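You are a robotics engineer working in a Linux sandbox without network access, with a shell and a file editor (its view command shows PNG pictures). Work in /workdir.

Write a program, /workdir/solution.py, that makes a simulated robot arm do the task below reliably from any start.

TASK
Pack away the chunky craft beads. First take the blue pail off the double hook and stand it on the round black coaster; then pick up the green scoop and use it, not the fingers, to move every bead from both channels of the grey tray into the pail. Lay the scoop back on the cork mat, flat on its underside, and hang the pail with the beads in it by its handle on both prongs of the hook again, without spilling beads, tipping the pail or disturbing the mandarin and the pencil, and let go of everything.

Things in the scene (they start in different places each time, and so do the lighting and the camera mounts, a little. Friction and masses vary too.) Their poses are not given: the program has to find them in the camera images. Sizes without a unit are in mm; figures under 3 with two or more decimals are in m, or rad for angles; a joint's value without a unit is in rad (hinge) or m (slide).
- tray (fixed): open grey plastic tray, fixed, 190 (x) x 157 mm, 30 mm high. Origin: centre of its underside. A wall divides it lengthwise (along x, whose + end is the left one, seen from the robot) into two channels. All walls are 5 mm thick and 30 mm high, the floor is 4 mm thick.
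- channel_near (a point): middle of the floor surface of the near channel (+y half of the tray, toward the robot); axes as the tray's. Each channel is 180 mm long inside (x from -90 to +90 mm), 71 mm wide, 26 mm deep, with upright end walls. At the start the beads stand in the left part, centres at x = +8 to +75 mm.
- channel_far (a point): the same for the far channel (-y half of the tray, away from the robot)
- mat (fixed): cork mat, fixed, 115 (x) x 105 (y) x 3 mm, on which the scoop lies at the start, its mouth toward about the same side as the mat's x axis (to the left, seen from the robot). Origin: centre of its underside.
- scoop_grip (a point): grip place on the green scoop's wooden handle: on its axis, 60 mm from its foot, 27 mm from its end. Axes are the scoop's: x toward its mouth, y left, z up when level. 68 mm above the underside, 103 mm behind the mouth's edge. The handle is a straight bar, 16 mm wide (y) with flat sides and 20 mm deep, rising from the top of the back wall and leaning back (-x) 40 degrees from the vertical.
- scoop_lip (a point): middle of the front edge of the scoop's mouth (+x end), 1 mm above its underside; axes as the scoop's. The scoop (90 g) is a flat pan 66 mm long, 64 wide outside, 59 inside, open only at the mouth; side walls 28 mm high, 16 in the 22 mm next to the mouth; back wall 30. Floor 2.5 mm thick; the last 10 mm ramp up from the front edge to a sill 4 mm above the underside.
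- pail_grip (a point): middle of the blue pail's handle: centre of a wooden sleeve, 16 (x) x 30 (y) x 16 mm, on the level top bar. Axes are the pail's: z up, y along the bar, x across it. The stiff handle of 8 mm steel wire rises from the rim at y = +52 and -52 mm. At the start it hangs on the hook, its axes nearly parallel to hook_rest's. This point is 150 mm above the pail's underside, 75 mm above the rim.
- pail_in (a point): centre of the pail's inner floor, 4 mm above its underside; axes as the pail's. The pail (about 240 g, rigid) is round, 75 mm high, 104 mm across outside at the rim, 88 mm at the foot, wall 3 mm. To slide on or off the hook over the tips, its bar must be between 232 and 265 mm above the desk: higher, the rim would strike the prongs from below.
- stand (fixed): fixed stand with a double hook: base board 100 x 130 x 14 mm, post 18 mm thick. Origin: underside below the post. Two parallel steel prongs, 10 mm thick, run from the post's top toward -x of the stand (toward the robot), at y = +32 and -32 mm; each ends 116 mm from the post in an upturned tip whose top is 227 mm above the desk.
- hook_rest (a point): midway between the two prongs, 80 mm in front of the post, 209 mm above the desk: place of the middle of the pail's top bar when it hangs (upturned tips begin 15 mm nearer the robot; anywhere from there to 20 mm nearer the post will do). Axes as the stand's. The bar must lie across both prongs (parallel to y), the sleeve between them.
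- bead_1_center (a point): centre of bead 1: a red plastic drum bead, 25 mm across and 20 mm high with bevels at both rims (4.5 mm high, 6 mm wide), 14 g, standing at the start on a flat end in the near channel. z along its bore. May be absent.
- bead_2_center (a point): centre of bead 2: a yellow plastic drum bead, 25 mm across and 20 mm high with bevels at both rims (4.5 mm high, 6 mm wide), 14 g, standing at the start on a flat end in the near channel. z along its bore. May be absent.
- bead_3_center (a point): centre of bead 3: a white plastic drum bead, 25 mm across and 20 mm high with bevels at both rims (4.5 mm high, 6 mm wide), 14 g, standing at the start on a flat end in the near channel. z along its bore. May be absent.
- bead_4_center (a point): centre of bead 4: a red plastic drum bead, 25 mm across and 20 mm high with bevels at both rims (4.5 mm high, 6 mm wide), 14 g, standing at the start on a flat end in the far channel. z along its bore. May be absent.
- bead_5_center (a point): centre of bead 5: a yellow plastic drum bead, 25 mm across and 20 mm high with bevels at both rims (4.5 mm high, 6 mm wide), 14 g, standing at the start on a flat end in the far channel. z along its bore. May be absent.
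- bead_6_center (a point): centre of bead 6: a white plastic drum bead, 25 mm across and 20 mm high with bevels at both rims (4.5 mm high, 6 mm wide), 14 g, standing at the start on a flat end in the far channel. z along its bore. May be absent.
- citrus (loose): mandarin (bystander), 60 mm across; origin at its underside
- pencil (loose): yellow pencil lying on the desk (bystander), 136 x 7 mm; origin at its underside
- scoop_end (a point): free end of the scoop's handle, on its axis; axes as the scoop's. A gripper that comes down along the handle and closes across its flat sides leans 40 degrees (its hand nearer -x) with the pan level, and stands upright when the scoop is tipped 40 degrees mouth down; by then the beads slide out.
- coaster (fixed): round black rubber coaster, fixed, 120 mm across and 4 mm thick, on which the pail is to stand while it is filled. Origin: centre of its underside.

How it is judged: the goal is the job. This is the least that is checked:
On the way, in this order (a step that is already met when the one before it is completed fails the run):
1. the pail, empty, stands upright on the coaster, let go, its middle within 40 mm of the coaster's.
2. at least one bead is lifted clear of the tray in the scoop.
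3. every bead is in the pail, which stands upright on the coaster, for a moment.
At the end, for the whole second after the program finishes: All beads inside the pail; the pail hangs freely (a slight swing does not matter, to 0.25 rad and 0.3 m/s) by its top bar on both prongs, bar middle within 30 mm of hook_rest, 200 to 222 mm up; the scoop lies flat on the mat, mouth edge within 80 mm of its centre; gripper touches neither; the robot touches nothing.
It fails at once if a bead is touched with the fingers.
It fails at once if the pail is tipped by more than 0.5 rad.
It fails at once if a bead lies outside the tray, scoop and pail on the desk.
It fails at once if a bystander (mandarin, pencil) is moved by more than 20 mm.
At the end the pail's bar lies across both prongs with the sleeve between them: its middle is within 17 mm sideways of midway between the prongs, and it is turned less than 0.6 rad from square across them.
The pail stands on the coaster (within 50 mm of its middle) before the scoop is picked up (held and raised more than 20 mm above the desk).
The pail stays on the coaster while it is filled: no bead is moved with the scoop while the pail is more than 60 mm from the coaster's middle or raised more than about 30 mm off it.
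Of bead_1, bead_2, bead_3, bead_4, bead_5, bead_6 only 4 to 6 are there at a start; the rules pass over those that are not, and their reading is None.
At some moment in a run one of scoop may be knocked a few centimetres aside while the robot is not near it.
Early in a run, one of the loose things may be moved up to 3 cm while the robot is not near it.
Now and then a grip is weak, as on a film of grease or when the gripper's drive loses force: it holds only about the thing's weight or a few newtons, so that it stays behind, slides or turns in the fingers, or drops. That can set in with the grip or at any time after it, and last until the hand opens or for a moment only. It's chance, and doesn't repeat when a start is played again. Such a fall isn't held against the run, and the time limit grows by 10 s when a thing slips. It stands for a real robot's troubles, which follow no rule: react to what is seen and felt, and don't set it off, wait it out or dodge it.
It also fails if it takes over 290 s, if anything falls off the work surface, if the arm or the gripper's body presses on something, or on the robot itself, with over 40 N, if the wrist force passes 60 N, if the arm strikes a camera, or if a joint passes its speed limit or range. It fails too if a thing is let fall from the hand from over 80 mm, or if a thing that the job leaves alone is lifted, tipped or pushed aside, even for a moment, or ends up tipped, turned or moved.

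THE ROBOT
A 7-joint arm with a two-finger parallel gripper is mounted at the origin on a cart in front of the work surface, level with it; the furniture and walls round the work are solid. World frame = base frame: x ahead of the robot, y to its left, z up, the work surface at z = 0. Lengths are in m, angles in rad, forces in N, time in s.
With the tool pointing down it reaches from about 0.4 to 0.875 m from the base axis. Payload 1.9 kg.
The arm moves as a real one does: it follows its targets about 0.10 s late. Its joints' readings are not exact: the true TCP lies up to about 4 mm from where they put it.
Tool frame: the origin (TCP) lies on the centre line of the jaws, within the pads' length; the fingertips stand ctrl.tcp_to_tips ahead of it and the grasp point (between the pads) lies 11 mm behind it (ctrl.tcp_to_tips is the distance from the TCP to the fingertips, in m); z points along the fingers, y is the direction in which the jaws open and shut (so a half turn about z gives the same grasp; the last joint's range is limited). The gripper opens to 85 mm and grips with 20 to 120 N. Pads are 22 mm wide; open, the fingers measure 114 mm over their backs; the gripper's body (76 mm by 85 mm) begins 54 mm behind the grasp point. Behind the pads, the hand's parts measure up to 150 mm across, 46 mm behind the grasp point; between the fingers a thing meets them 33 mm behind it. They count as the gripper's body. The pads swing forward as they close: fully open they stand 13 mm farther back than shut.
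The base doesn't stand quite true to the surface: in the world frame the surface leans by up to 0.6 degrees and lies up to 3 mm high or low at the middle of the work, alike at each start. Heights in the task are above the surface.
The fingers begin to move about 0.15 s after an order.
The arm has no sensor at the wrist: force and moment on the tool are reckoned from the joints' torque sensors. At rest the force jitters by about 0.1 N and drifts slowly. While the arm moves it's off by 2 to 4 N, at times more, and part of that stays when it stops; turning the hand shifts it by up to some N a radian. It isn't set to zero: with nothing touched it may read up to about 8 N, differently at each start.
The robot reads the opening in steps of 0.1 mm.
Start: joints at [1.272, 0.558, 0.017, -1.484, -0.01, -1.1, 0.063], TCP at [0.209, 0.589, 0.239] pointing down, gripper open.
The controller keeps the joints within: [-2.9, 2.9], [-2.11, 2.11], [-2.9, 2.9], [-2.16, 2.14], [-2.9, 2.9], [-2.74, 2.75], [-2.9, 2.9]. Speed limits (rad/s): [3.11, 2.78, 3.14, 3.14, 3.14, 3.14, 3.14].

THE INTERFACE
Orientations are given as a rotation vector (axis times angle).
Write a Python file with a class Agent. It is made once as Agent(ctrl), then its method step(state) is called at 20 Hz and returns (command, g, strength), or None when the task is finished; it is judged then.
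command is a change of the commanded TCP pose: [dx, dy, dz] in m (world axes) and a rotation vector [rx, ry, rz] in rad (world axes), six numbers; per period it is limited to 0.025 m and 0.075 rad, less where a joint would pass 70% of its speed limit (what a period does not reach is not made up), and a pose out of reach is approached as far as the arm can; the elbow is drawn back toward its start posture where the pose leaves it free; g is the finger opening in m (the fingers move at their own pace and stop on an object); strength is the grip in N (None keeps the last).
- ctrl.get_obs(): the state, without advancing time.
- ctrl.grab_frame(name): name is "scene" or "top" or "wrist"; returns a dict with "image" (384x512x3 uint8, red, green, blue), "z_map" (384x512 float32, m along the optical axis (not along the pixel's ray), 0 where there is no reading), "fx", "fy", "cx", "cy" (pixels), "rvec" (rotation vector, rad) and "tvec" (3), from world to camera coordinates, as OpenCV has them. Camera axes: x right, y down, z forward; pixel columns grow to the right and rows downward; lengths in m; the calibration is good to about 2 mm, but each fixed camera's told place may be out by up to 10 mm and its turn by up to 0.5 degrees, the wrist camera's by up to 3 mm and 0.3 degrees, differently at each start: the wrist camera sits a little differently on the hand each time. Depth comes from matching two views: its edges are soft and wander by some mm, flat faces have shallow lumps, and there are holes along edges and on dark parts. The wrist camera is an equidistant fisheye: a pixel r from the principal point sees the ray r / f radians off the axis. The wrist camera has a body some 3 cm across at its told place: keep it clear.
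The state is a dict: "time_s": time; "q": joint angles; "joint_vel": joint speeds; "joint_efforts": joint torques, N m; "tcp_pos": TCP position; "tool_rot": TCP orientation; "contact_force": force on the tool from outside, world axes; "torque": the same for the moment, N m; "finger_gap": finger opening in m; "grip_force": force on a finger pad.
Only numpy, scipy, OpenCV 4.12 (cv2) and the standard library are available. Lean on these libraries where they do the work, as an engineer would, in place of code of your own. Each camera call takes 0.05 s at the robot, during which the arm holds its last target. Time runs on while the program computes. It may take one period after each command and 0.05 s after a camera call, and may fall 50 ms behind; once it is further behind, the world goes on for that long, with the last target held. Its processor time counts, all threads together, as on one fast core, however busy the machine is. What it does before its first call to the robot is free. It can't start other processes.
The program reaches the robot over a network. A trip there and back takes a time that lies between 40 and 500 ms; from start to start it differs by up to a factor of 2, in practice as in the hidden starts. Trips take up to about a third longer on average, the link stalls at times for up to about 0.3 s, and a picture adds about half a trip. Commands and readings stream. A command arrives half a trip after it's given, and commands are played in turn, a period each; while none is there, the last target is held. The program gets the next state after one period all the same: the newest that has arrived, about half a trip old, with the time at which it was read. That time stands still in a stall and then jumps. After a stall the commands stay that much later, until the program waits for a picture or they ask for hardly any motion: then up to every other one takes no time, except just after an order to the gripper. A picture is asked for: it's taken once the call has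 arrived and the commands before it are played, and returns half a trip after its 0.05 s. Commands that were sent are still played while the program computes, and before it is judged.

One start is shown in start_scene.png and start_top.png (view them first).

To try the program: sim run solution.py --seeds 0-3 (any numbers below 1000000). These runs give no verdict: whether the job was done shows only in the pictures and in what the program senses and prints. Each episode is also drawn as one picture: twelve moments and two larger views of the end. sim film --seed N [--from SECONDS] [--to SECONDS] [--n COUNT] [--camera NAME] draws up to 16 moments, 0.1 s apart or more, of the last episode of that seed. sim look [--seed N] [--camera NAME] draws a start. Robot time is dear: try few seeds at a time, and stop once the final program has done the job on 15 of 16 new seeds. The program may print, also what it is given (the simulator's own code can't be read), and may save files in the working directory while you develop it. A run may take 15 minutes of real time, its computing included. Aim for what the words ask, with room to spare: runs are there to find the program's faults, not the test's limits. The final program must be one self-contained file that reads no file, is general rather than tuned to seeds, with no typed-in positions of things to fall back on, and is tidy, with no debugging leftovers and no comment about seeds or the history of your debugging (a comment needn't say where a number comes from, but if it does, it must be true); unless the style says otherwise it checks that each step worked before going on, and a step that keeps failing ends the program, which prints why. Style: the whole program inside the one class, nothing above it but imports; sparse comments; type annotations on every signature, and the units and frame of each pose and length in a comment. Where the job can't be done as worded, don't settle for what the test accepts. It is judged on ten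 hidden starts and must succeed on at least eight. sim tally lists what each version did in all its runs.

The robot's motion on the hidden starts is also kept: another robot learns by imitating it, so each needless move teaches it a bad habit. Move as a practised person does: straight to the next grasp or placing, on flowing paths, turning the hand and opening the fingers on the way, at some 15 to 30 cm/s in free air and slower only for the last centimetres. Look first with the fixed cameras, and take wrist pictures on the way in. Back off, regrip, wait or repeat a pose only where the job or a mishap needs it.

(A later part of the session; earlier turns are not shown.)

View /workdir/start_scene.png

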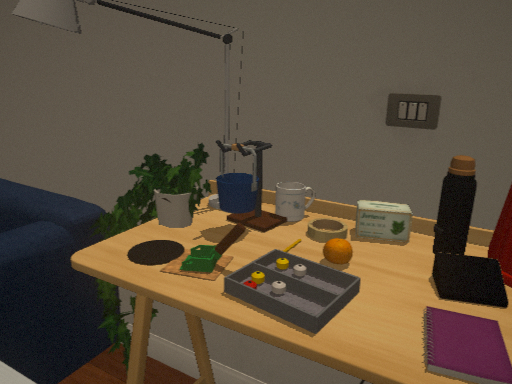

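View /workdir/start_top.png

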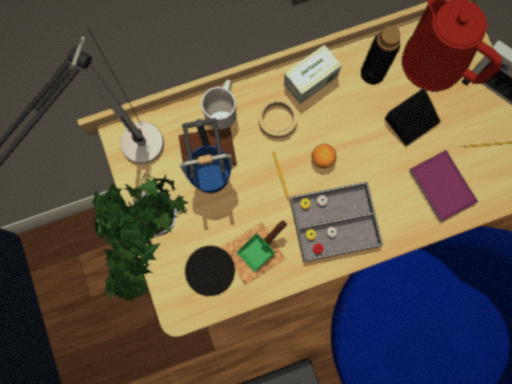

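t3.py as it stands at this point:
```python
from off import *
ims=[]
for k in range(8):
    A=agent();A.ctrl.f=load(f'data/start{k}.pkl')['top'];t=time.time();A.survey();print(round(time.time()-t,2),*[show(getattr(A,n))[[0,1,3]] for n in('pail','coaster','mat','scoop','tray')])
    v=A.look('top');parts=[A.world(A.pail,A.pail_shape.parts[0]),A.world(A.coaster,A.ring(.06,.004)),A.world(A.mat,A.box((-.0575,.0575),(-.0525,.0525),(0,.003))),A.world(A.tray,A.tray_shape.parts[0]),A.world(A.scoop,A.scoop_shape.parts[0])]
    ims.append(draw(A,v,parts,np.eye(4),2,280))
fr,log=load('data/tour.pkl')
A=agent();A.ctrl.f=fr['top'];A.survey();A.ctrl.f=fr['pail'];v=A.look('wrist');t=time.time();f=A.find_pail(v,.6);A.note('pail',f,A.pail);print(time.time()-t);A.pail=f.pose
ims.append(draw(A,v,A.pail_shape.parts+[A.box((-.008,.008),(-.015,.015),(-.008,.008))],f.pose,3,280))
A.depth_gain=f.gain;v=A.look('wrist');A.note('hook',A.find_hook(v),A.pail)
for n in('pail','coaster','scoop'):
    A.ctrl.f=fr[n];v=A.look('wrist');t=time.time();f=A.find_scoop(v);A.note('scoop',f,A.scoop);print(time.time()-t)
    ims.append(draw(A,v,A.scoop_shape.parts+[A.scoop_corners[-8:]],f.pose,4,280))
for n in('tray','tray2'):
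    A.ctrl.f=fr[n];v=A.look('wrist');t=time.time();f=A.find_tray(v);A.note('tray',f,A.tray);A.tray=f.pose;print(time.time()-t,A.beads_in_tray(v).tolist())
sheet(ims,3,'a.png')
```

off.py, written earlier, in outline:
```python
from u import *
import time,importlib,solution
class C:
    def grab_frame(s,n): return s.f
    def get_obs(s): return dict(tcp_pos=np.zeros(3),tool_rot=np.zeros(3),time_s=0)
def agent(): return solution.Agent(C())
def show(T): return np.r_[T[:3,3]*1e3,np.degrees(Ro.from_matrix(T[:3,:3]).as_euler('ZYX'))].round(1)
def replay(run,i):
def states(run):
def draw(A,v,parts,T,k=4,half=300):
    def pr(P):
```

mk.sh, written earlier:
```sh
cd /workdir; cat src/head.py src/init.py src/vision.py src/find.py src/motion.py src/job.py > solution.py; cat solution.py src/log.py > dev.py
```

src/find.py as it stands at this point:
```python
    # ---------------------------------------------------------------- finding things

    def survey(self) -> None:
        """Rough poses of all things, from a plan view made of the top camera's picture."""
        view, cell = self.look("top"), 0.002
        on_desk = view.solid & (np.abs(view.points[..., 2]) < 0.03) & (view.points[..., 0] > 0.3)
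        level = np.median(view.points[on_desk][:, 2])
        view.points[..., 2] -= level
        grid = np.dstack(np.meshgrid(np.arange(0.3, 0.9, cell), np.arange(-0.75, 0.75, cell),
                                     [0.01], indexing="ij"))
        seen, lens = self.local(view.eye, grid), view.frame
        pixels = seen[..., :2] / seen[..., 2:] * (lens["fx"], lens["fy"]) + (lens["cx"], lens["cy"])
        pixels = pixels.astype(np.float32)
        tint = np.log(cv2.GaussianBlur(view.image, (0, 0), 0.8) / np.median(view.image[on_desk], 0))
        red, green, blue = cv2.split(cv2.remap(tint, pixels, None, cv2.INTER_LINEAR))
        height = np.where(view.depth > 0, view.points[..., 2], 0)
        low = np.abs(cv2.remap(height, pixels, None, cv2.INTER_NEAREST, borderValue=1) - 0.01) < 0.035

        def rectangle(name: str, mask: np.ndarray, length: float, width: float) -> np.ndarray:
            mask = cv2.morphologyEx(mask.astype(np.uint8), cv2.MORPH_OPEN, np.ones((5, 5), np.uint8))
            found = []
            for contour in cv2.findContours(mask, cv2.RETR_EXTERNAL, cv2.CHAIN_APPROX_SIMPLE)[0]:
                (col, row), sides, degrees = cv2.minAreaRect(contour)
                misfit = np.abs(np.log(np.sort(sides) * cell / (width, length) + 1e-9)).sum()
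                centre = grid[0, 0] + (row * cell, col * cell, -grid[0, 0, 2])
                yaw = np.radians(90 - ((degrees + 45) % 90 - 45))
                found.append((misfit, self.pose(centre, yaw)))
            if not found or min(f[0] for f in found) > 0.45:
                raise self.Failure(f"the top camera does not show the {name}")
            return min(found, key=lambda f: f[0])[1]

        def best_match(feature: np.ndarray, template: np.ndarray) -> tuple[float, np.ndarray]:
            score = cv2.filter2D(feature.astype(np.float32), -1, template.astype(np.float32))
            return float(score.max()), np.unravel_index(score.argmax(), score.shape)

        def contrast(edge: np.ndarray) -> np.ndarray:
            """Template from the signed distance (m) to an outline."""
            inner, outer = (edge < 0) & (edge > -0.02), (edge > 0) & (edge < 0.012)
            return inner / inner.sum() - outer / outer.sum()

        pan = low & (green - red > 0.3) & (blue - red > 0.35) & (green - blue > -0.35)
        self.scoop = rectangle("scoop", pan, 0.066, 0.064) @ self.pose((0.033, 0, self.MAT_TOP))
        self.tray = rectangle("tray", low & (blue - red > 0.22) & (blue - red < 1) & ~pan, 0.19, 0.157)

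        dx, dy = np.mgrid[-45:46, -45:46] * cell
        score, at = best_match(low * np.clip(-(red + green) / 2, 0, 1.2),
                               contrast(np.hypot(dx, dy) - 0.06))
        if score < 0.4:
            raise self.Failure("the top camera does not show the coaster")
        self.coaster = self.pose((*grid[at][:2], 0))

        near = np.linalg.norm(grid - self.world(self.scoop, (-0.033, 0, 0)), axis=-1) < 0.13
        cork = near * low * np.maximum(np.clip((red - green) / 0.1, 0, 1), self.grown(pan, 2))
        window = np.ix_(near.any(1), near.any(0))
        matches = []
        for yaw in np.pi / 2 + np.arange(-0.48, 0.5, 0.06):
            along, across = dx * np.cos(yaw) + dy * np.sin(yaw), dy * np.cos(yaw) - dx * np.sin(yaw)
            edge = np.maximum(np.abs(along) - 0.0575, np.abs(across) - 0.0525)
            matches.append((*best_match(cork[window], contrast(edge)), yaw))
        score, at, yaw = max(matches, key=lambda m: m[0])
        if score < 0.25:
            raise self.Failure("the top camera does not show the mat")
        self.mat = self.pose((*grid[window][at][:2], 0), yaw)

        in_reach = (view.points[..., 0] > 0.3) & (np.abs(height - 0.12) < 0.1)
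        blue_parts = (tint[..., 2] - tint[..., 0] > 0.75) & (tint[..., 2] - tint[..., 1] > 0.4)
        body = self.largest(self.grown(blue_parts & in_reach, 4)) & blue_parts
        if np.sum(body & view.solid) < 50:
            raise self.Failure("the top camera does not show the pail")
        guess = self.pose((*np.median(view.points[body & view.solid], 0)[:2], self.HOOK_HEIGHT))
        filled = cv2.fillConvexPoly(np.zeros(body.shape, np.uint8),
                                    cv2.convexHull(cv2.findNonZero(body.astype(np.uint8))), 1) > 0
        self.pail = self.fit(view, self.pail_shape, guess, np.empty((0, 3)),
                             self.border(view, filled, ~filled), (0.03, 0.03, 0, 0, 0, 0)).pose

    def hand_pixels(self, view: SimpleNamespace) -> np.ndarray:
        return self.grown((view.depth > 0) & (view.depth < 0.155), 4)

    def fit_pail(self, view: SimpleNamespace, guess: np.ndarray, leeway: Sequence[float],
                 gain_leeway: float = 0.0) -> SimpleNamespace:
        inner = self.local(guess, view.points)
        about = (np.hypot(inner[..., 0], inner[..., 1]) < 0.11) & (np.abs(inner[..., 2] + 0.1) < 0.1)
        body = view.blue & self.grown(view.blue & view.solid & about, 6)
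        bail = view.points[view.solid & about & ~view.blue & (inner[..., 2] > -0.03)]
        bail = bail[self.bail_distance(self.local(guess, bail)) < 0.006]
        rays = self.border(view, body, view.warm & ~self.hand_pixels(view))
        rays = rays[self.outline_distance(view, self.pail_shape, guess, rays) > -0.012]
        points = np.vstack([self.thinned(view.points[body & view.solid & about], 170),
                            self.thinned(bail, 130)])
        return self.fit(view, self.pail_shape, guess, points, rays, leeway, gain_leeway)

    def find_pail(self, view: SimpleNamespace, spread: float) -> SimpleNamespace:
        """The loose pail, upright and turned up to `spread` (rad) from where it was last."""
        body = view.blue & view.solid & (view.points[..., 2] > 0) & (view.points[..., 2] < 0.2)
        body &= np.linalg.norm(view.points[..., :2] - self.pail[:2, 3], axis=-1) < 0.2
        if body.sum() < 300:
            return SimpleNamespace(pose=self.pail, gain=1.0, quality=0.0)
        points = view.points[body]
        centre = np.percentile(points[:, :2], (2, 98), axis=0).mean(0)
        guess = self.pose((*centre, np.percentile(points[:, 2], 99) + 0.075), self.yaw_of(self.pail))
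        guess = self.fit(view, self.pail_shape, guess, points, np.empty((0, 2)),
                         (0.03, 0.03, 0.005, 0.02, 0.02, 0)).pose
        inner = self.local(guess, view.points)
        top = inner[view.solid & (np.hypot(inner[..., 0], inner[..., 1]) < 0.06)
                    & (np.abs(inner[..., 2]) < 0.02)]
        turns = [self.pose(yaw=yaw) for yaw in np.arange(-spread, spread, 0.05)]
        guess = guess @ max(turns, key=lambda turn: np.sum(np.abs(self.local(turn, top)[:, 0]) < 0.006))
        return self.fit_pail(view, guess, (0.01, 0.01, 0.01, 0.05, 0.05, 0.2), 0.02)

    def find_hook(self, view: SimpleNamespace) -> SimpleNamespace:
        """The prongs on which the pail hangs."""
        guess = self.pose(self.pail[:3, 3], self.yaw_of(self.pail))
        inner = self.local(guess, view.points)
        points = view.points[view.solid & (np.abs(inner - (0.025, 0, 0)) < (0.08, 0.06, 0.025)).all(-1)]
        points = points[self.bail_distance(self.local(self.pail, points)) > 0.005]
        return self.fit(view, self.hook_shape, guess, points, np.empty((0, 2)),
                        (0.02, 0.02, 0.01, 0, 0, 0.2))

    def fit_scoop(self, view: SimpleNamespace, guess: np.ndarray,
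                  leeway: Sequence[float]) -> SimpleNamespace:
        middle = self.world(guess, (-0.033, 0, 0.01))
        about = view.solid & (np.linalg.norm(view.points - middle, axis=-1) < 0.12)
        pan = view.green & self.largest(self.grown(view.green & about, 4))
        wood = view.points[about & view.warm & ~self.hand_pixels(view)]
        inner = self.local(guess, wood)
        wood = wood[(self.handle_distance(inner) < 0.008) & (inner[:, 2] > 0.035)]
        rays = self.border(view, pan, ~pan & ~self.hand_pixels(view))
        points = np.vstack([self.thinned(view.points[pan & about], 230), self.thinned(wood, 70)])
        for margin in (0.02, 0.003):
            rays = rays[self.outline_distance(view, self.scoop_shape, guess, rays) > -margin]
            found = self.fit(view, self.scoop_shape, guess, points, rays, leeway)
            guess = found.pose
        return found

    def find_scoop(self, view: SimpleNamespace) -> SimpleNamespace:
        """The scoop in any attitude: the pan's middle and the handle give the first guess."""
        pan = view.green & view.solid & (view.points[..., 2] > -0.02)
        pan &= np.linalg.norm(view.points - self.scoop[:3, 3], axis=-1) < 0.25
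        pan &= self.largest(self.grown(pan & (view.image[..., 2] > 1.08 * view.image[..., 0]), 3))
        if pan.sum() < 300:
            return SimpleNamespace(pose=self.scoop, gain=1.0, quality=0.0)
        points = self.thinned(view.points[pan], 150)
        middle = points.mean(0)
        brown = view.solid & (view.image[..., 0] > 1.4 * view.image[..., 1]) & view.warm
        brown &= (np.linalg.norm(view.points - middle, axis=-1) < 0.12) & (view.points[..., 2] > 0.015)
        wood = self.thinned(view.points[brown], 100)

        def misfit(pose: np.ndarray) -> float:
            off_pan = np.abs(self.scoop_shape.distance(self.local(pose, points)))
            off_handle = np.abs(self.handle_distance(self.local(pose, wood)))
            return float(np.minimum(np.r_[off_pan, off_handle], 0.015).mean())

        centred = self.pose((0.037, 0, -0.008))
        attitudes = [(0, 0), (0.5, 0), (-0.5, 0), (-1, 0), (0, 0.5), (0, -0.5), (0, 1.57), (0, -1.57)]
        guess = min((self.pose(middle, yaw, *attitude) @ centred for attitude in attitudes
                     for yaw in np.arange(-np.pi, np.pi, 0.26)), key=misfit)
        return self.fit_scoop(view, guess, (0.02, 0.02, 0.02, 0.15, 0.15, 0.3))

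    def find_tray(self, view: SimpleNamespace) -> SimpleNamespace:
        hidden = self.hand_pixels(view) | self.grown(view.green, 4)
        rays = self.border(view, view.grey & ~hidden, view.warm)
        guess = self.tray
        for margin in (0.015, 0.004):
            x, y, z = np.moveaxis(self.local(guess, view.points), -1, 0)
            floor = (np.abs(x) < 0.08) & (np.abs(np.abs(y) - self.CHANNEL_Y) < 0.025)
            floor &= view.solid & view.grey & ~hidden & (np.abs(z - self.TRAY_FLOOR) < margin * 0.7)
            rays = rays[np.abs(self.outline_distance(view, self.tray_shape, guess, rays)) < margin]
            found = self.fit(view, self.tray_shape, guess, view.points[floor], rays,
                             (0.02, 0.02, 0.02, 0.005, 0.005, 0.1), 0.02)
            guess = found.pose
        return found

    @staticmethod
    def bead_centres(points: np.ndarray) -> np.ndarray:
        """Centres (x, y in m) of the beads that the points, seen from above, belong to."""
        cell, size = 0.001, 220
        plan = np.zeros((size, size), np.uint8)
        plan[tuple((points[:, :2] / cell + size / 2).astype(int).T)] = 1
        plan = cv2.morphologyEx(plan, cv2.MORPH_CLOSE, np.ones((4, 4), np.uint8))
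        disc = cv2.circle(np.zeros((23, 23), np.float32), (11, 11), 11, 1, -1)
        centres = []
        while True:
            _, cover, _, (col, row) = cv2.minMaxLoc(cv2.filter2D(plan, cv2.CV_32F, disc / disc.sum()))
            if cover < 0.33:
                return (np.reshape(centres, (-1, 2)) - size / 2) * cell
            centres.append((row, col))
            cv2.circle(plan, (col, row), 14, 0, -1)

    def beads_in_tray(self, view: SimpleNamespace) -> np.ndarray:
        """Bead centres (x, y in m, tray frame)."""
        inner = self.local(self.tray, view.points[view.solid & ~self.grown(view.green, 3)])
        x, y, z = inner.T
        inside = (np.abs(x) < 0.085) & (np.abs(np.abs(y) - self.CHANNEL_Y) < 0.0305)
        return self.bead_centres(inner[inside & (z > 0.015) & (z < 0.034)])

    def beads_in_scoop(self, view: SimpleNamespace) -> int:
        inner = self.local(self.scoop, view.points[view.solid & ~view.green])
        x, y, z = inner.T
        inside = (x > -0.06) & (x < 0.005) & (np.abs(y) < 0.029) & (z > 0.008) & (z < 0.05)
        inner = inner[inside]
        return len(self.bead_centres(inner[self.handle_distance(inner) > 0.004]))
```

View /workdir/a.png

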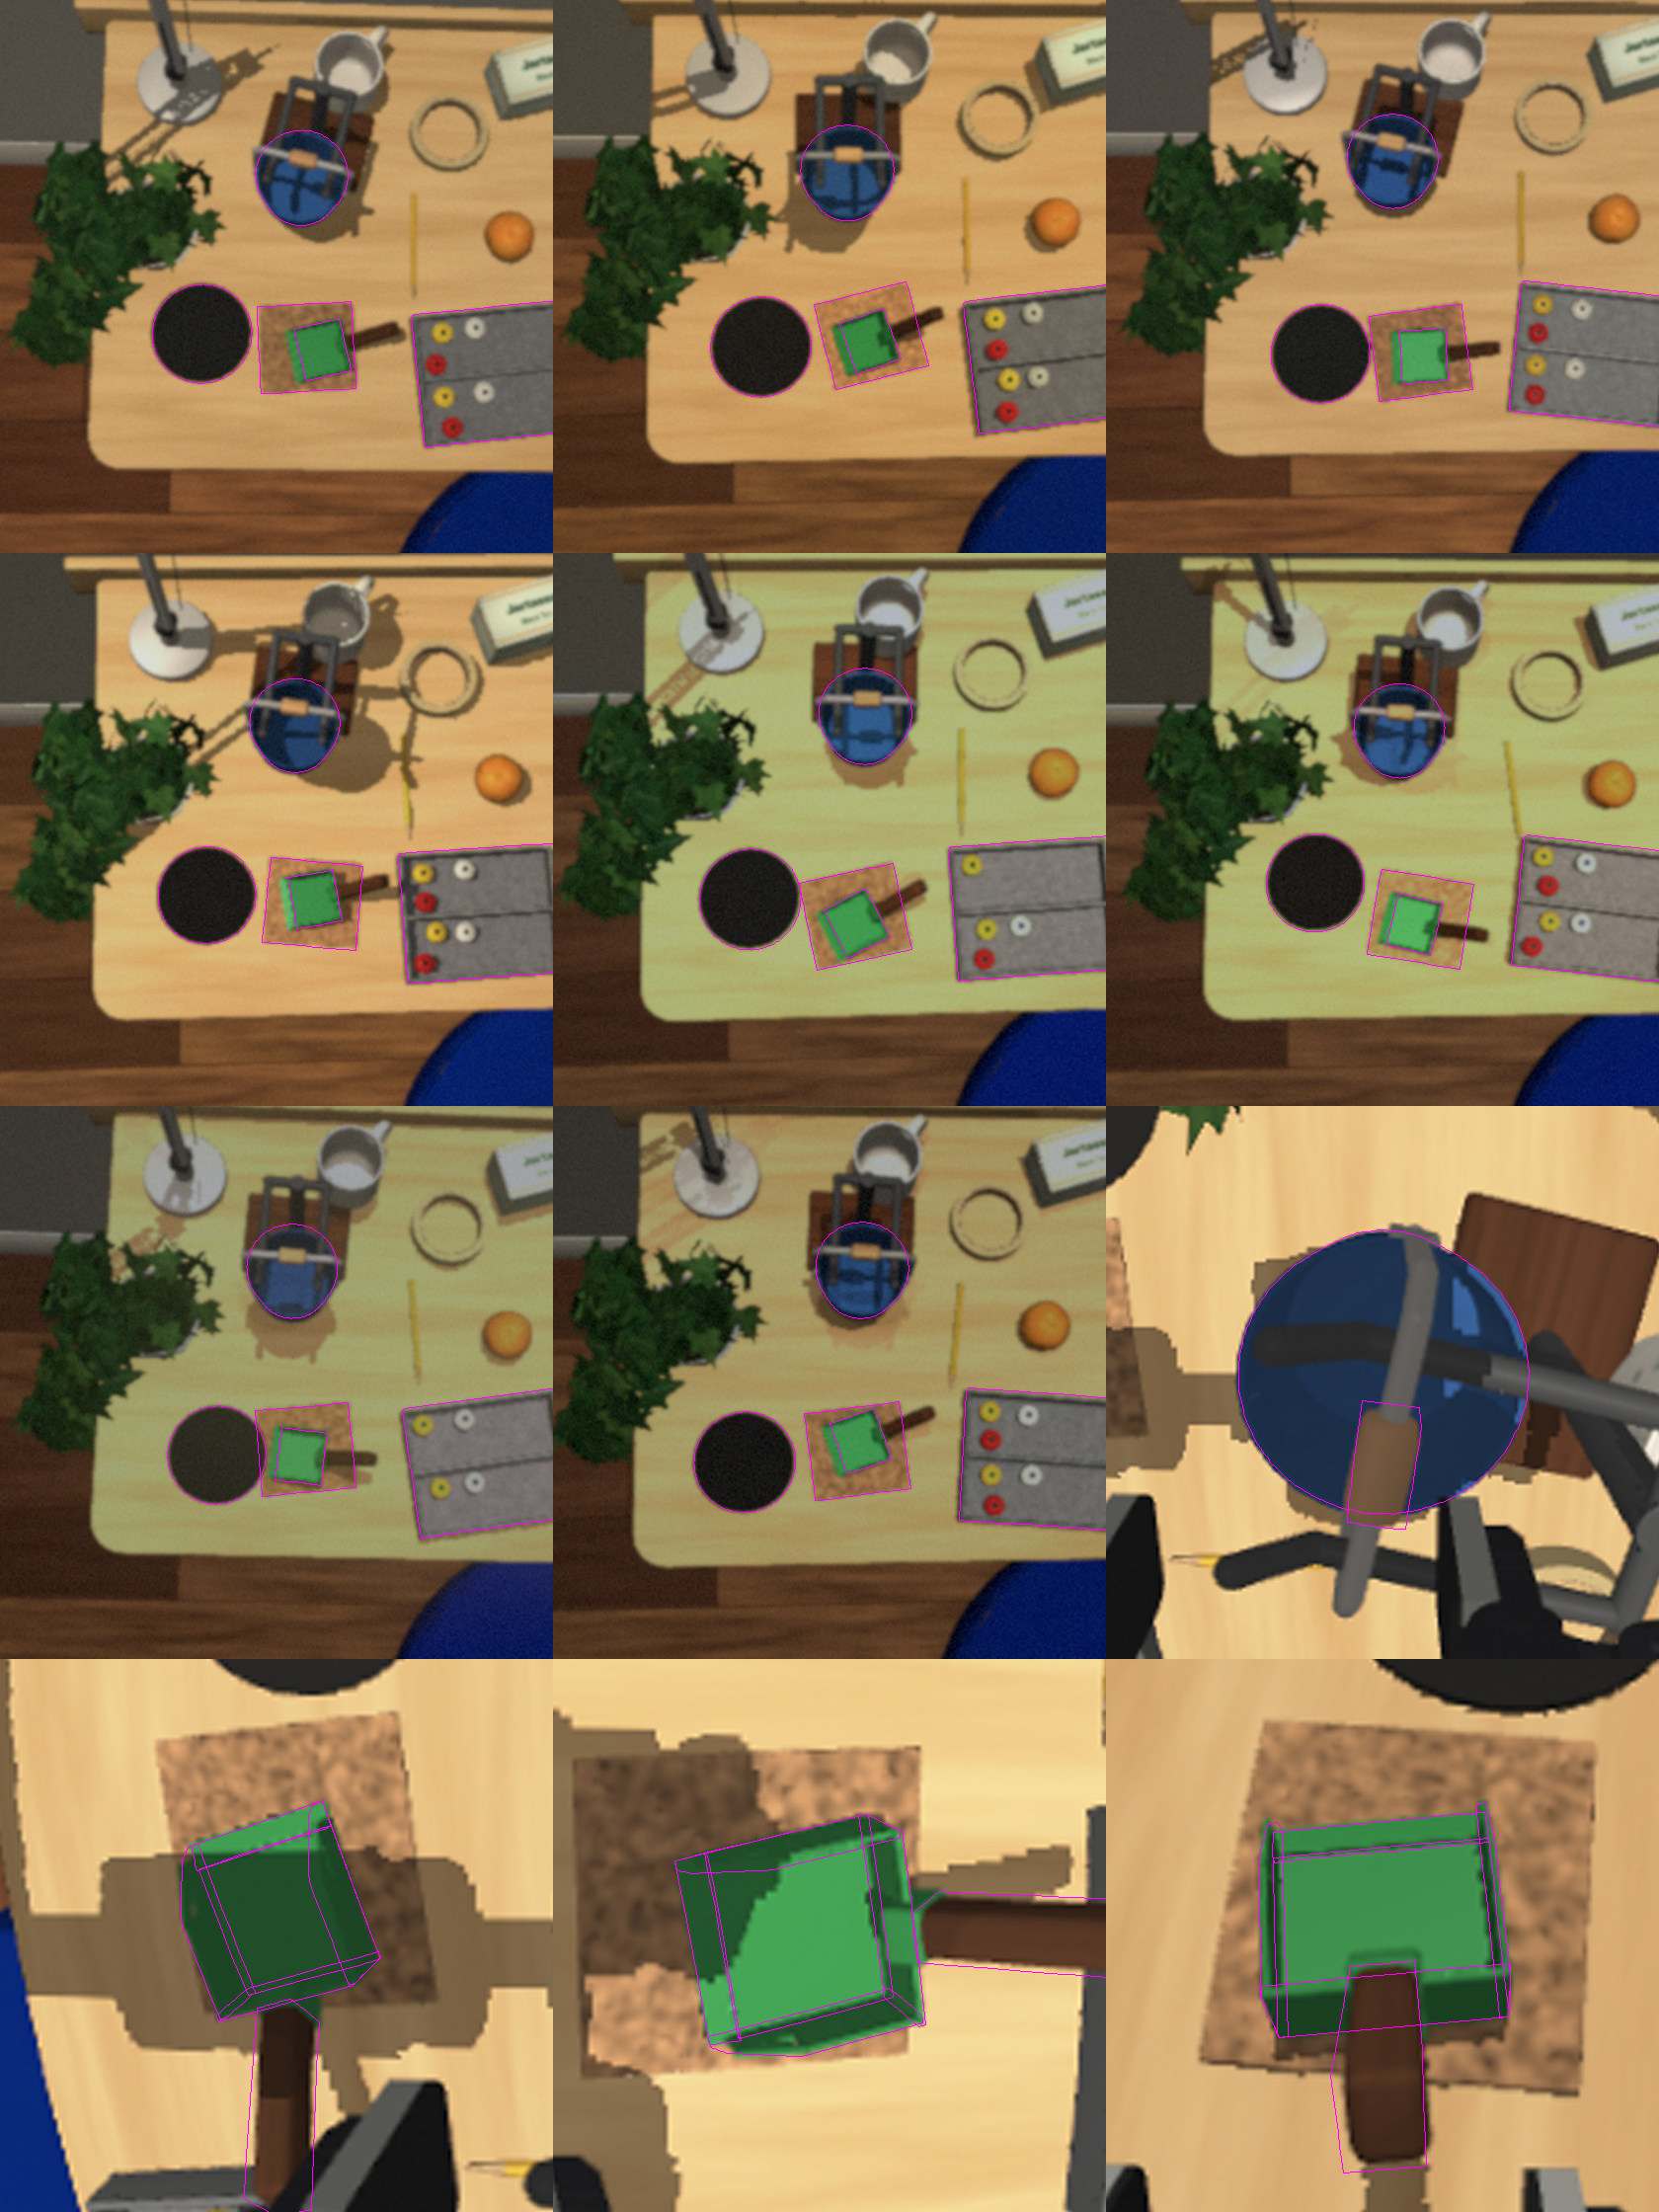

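```bash
cd /workdir; python3 - <<'E'
s=open('src/find.py').read()
s=s.replace('''        guess = guess @ max(turns, key=lambda turn: np.sum(np.abs(self.local(turn, top)[:, 0]) < 0.006))
''','''
        def sharpness(turn: np.ndarray) -> float:
            x, y, _ = self.local(turn, top).T
            bar = np.histogram(x, np.arange(-0.009, 0.01, 0.001), weights=np.abs(y))[0]
            return float(np.convolve(bar, np.hanning(9)).max())

        guess = guess @ max(turns, key=sharpness)
''').replace("np.arange(-spread, spread, 0.05)","np.arange(-spread, spread, 0.03)")
open('src/find.py','w').write(s)
E
sh mk.sh; python3 t3.py | grep -E "pail|hook"; sim run dev.py --seeds 0
```

```text
0.0 pail [713.5, -86.8, 205.2, -14.7, 0.9, 0.3] d=[-5.9, 0.2, -3.8, -14.7, 0.9, 0.3] q=0.92 gain=1.019
0.0 hook [714.5, -89.5, 209.0, -12.7, 0.0, 0.0] d=[1.6, -2.4, 3.8, 2.0, -0.9, -0.4] q=1.00 gain=1.000
seed 0: stopped at 9.67 s: the force at the wrist passed 60 N (9.67 s, 0.19 s of it while the program computed)
  peaks (forces smoothed over 0.04 s; joint_speed as a share of its limit): {'wrist_N': 62.27, 'joint_speed': 0.36}
  printed:
    /workdir/runs/000
    4.2 pail [713.3, -86.4, 205.1, -15.0, 0.9, -0.1] d=[-6.0, 0.6, -3.9, -15.0, 0.9, -0.1] q=0.91 gain=1.019
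    4.2 hook [714.1, -90.2, 209.1, -12.5, 0.0, 0.0] d=[1.7, -3.4, 4.0, 2.5, -0.9, 0.1] q=0.99 gain=1.000
    8.5 pail in hand [547.3, 29.2, 197.9, -95.8, -0.3, 1.1] d=[-0.2, -2.7, 1.4, 0.7, -0.3, 0.6] q=0.88 gain=1.000
seed 0 drawn, picture: /workdir/pics/film_10_0.png
1 run
```

```bash
cd /workdir; cat > pl.py <<'E'
from off import *
import sys
L=states(sys.argv[1]);t0,t1=(float(sys.argv[2]),float(sys.argv[3])) if len(sys.argv)>2 else (0,999)
L=[l for l in L if t0<=l[0]['time_s']<=t1];t=[l[0]['time_s'] for l in L];A=agent()
def lip(l,T): 
    return A.local(l[4],(T@(l[2] if l[2] is not None else np.eye(4)))[:3,3])*1e3
tc=lambda l:A.from_rotvec(l[0]['tcp_pos'],l[0]['tool_rot'])
S=[('F',[l[0]['contact_force'] for l in L]),('M',[l[0]['torque'] for l in L]),('gap mm, gripF/3',[[l[0]['finger_gap']*1e3,l[0]['grip_force']/3] for l in L])]
if len(sys.argv)>4:
    a=np.array([lip(l,tc(l)) for l in L]);b=np.array([lip(l,l[1]) for l in L])
    S+=[('x',np.c_[a[:,0],b[:,0]]),('|y|',np.clip(abs(np.c_[a[:,1],b[:,1]]),32,44)),('z',np.clip(np.c_[a[:,2],b[:,2]],-2,12))]
else: S+=[('pos',[l[0]['tcp_pos'] for l in L]),('z',[[l[0]['tcp_pos'][2],l[1][2,3]] for l in L])]
plot(S,t,'a.png',h=190)
E
python3 -c "
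from off import *
for l in states('000')[-28:]: print(l[0]['time_s'],l[0]['tcp_pos']*1e3,l[1][:3,3]*1e3,l[0]['contact_force'].round(1),l[0]['finger_gap'],round(l[0]['grip_force']))
"; python3 pl.py 000 3 10
```

View /workdir/a.png

View /workdir/pics/film_10_0.png

```text
7.9833 [560.0502  -5.2695 201.75  ] [546.8657  26.1278 176.6183] [ 6.1 -3.6 -3.9] 0.015252 59
8.0417 [557.6967   1.2044 198.4433] [546.3554  28.6779 175.138 ] [ 8.1 -2.  -4.3] 0.015252 59
8.075 [556.4463   5.0018 196.2955] [546.0977  30.0322 174.3516] [ 7.7 -2.3 -5. ] 0.015252 59
8.1333 [554.4519  11.6627 192.3286] [546.0033  30.5395 174.057 ] [ 6.6 -3.5 -4.7] 0.015252 59
8.175 [553.2212  16.2162 189.5506] [545.985   30.6376 174.    ] [ 6.3 -3.9 -5.1] 0.015252 59
8.2333 [551.8064  21.8323 186.0513] [545.985   30.6376 173.883 ] [ 5.2 -5.1 -3.8] 0.015252 59
8.5333 [548.4576  27.9484 179.748 ] [545.985   30.6376 173.3529] [ 7.  -4.5 -3.6] 0.015252 59
8.5667 [548.1666  27.899  179.2877] [545.985   30.6376 172.0727] [ 6.8 -4.  -3.3] 0.015252 59
8.625 [547.7298  27.8877 178.3248] [545.985   30.6376 169.8227] [ 6.5 -5.2 -4.1] 0.015252 59
8.6833 [547.284   28.1265 177.3066] [545.985   30.6376 166.6029] [ 6.3 -4.6 -4.1] 0.015252 59
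8.7333 [546.9196  28.6609 176.5039] [545.985   30.6376 162.633 ] [ 7.  -4.9 -3.9] 0.015252 59
8.7917 [546.5663  30.9067 175.3323] [545.985   30.6376 158.328 ] [ 6.7 -5.1 -4.2] 0.015252 59
8.8167 [546.4803  32.1528 174.6999] [545.985   30.6376 154.1814] [ 6.1 -4.3 -4.5] 0.015252 59
8.8833 [546.4377  34.9843 172.4638] [545.985   30.6376 150.5349] [ 6.3 -3.4 -4.2] 0.015252 59
8.925 [546.4769  35.6491 170.358 ] [545.985   30.6376 147.5349] [ 6.5 -3.4 -3.4] 0.015252 59
8.9833 [546.5045  34.9829 166.4195] [545.985   30.6376 145.1814] [ 5.7 -4.8 -3.1] 0.015252 59
9.0333 [546.3854  34.2101 162.1901] [545.985   30.6376 143.328 ] [ 5.1 -5.6 -4. ] 0.015252 59
9.0917 [546.1124  33.2986 156.8772] [545.985   30.6376 141.75  ] [ 4.8 -4.8 -4.3] 0.015252 59
9.1333 [545.9108  32.7343 153.2607] [545.985   30.6376 140.25  ] [ 5.2 -4.3 -4.6] 0.015252 59
9.1833 [545.7279  32.1783 149.4956] [545.985   30.6376 138.763 ] [ 6.1 -4.1 -3.6] 0.015252 59
9.2333 [545.6505  31.7606 146.5361] [545.985   30.6376 137.3479] [ 5.5 -4.3 -3.8] 0.015252 59
9.275 [545.6782  31.489  144.6868] [545.985   30.6376 136.1079] [ 5.7 -3.8 -2.4] 0.015252 59
9.3167 [545.7768  31.2932 143.2848] [545.985   30.6376 135.1424] [ 6.1 -3.7 -2.7] 0.015252 59
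9.3917 [546.0311  31.0834 141.3693] [545.985   30.6376 134.5002] [ 6.6 -3.3 -3.7] 0.015252 59
9.425 [546.1317  31.0426 140.5844] [545.985   30.6376 134.1568] [ 5.9 -4.1 -3.9] 0.015252 59
9.45 [546.1925  31.0244 139.9863] [545.985   30.6376 134.026 ] [ 6.  -3.9 -3.8] 0.015252 59
9.5333 [547.4721  30.6713 138.6694] [545.985   30.6376 134.026 ] [10.2 -4.6 17.9] 0.015252 62
9.575 [548.2158  30.513  138.5041] [545.985   30.6376 134.026 ] [ 6.1 -3.6 26.3] 0.015252 63
```

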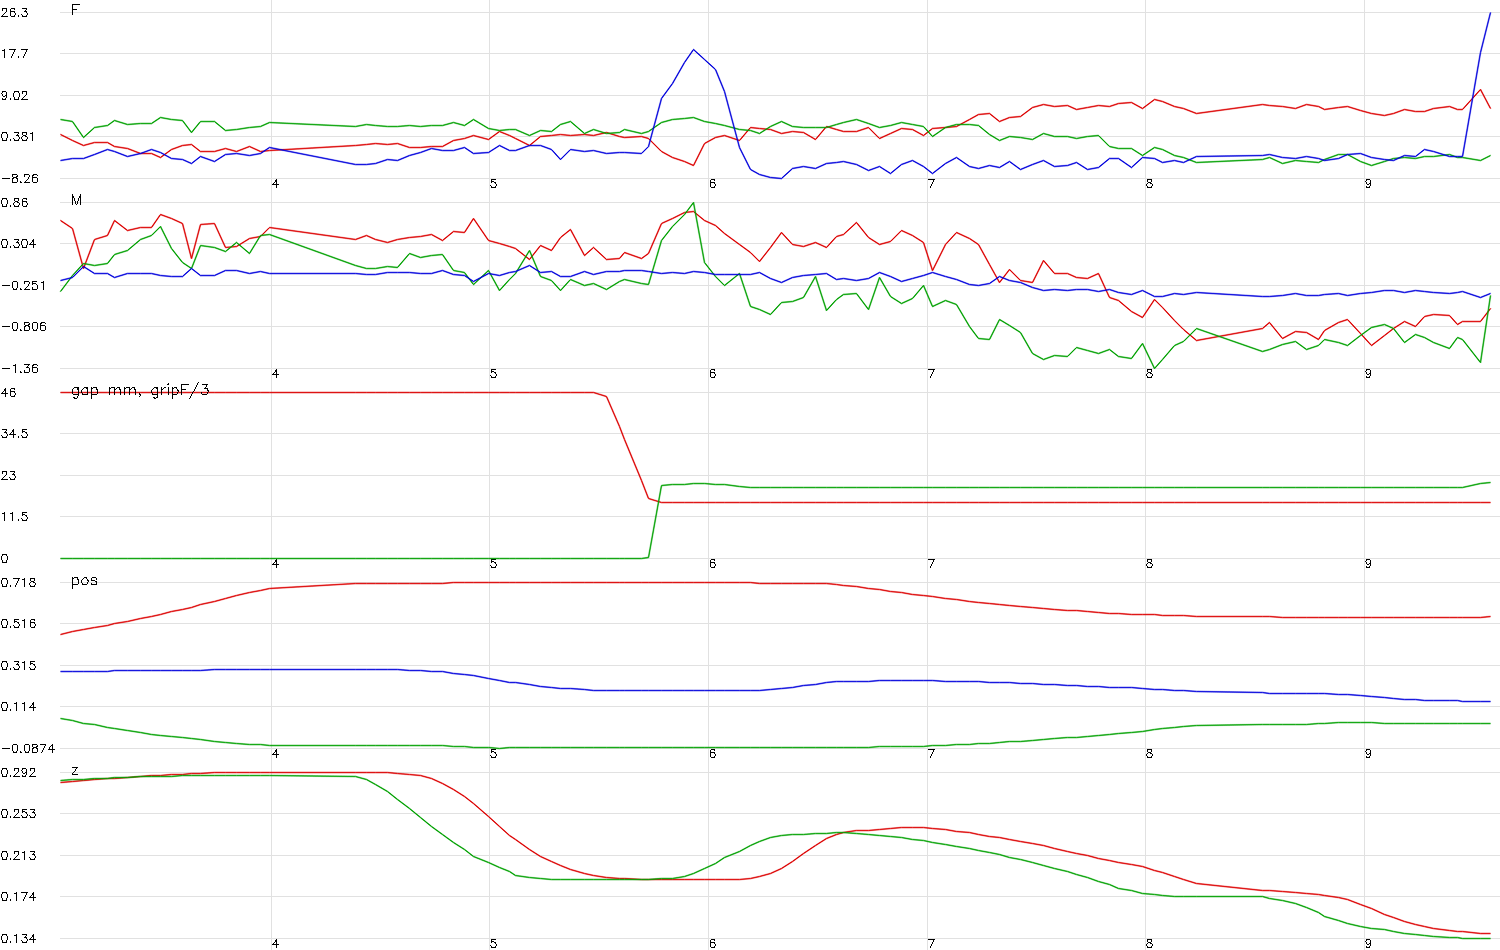

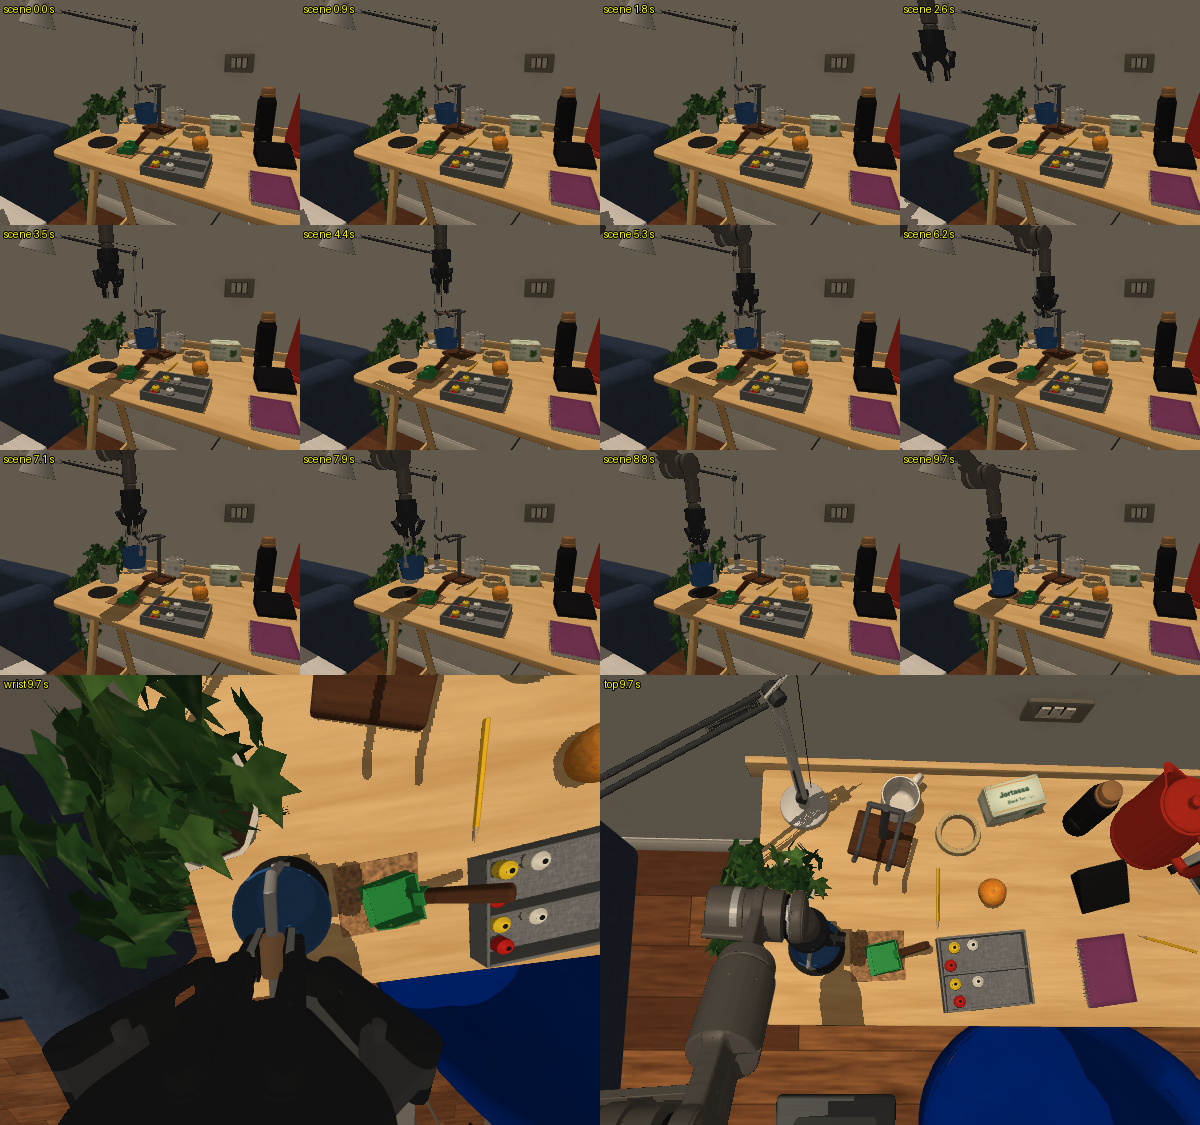

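```bash
cd /workdir; python3 -c "
from off import *
fr,log=load('data/tour.pkl')
t=np.array([l[0]['time_s'] for l in log]);P=np.array([l[0]['tcp_pos'] for l in log]);C=np.array([l[1] for l in log]);Q=np.array([l[0]['q'] for l in log]);V=np.array([l[0]['joint_vel'] for l in log])
# cross-track error: distance to commanded polyline
D=np.vstack([np.linspace(a,b,30) for a,b in zip(C[:-1],C[1:])])
E=np.array([p-D[np.argmin(((D-p)**2).sum(1))] for p in P])*1e3
plot([('pos',P),('cross',E),('v0-3',V[:,:4]),('v4-6',V[:,4:])],t,'a.png')
L=states('000');t=np.array([l[0]['time_s'] for l in L]);P=np.array([l[0]['tcp_pos'] for l in L]);C=np.array([l[1][:3,3] for l in L]);V=np.array([l[0]['joint_vel'] for l in L])
D=np.vstack([np.linspace(a,b,30) for a,b in zip(C[:-1],C[1:])])
E=np.array([p-D[np.argmin(((D-p)**2).sum(1))] for p in P])*1e3
plot([('pos',P),('cross',E),('v0-3',V[:,:4]),('v4-6',V[:,4:])],t,'b.png')
cv2.imwrite('a.png',np.vstack([cv2.imread('a.png'),cv2.imread('b.png')]))
"
```

View /workdir/a.png

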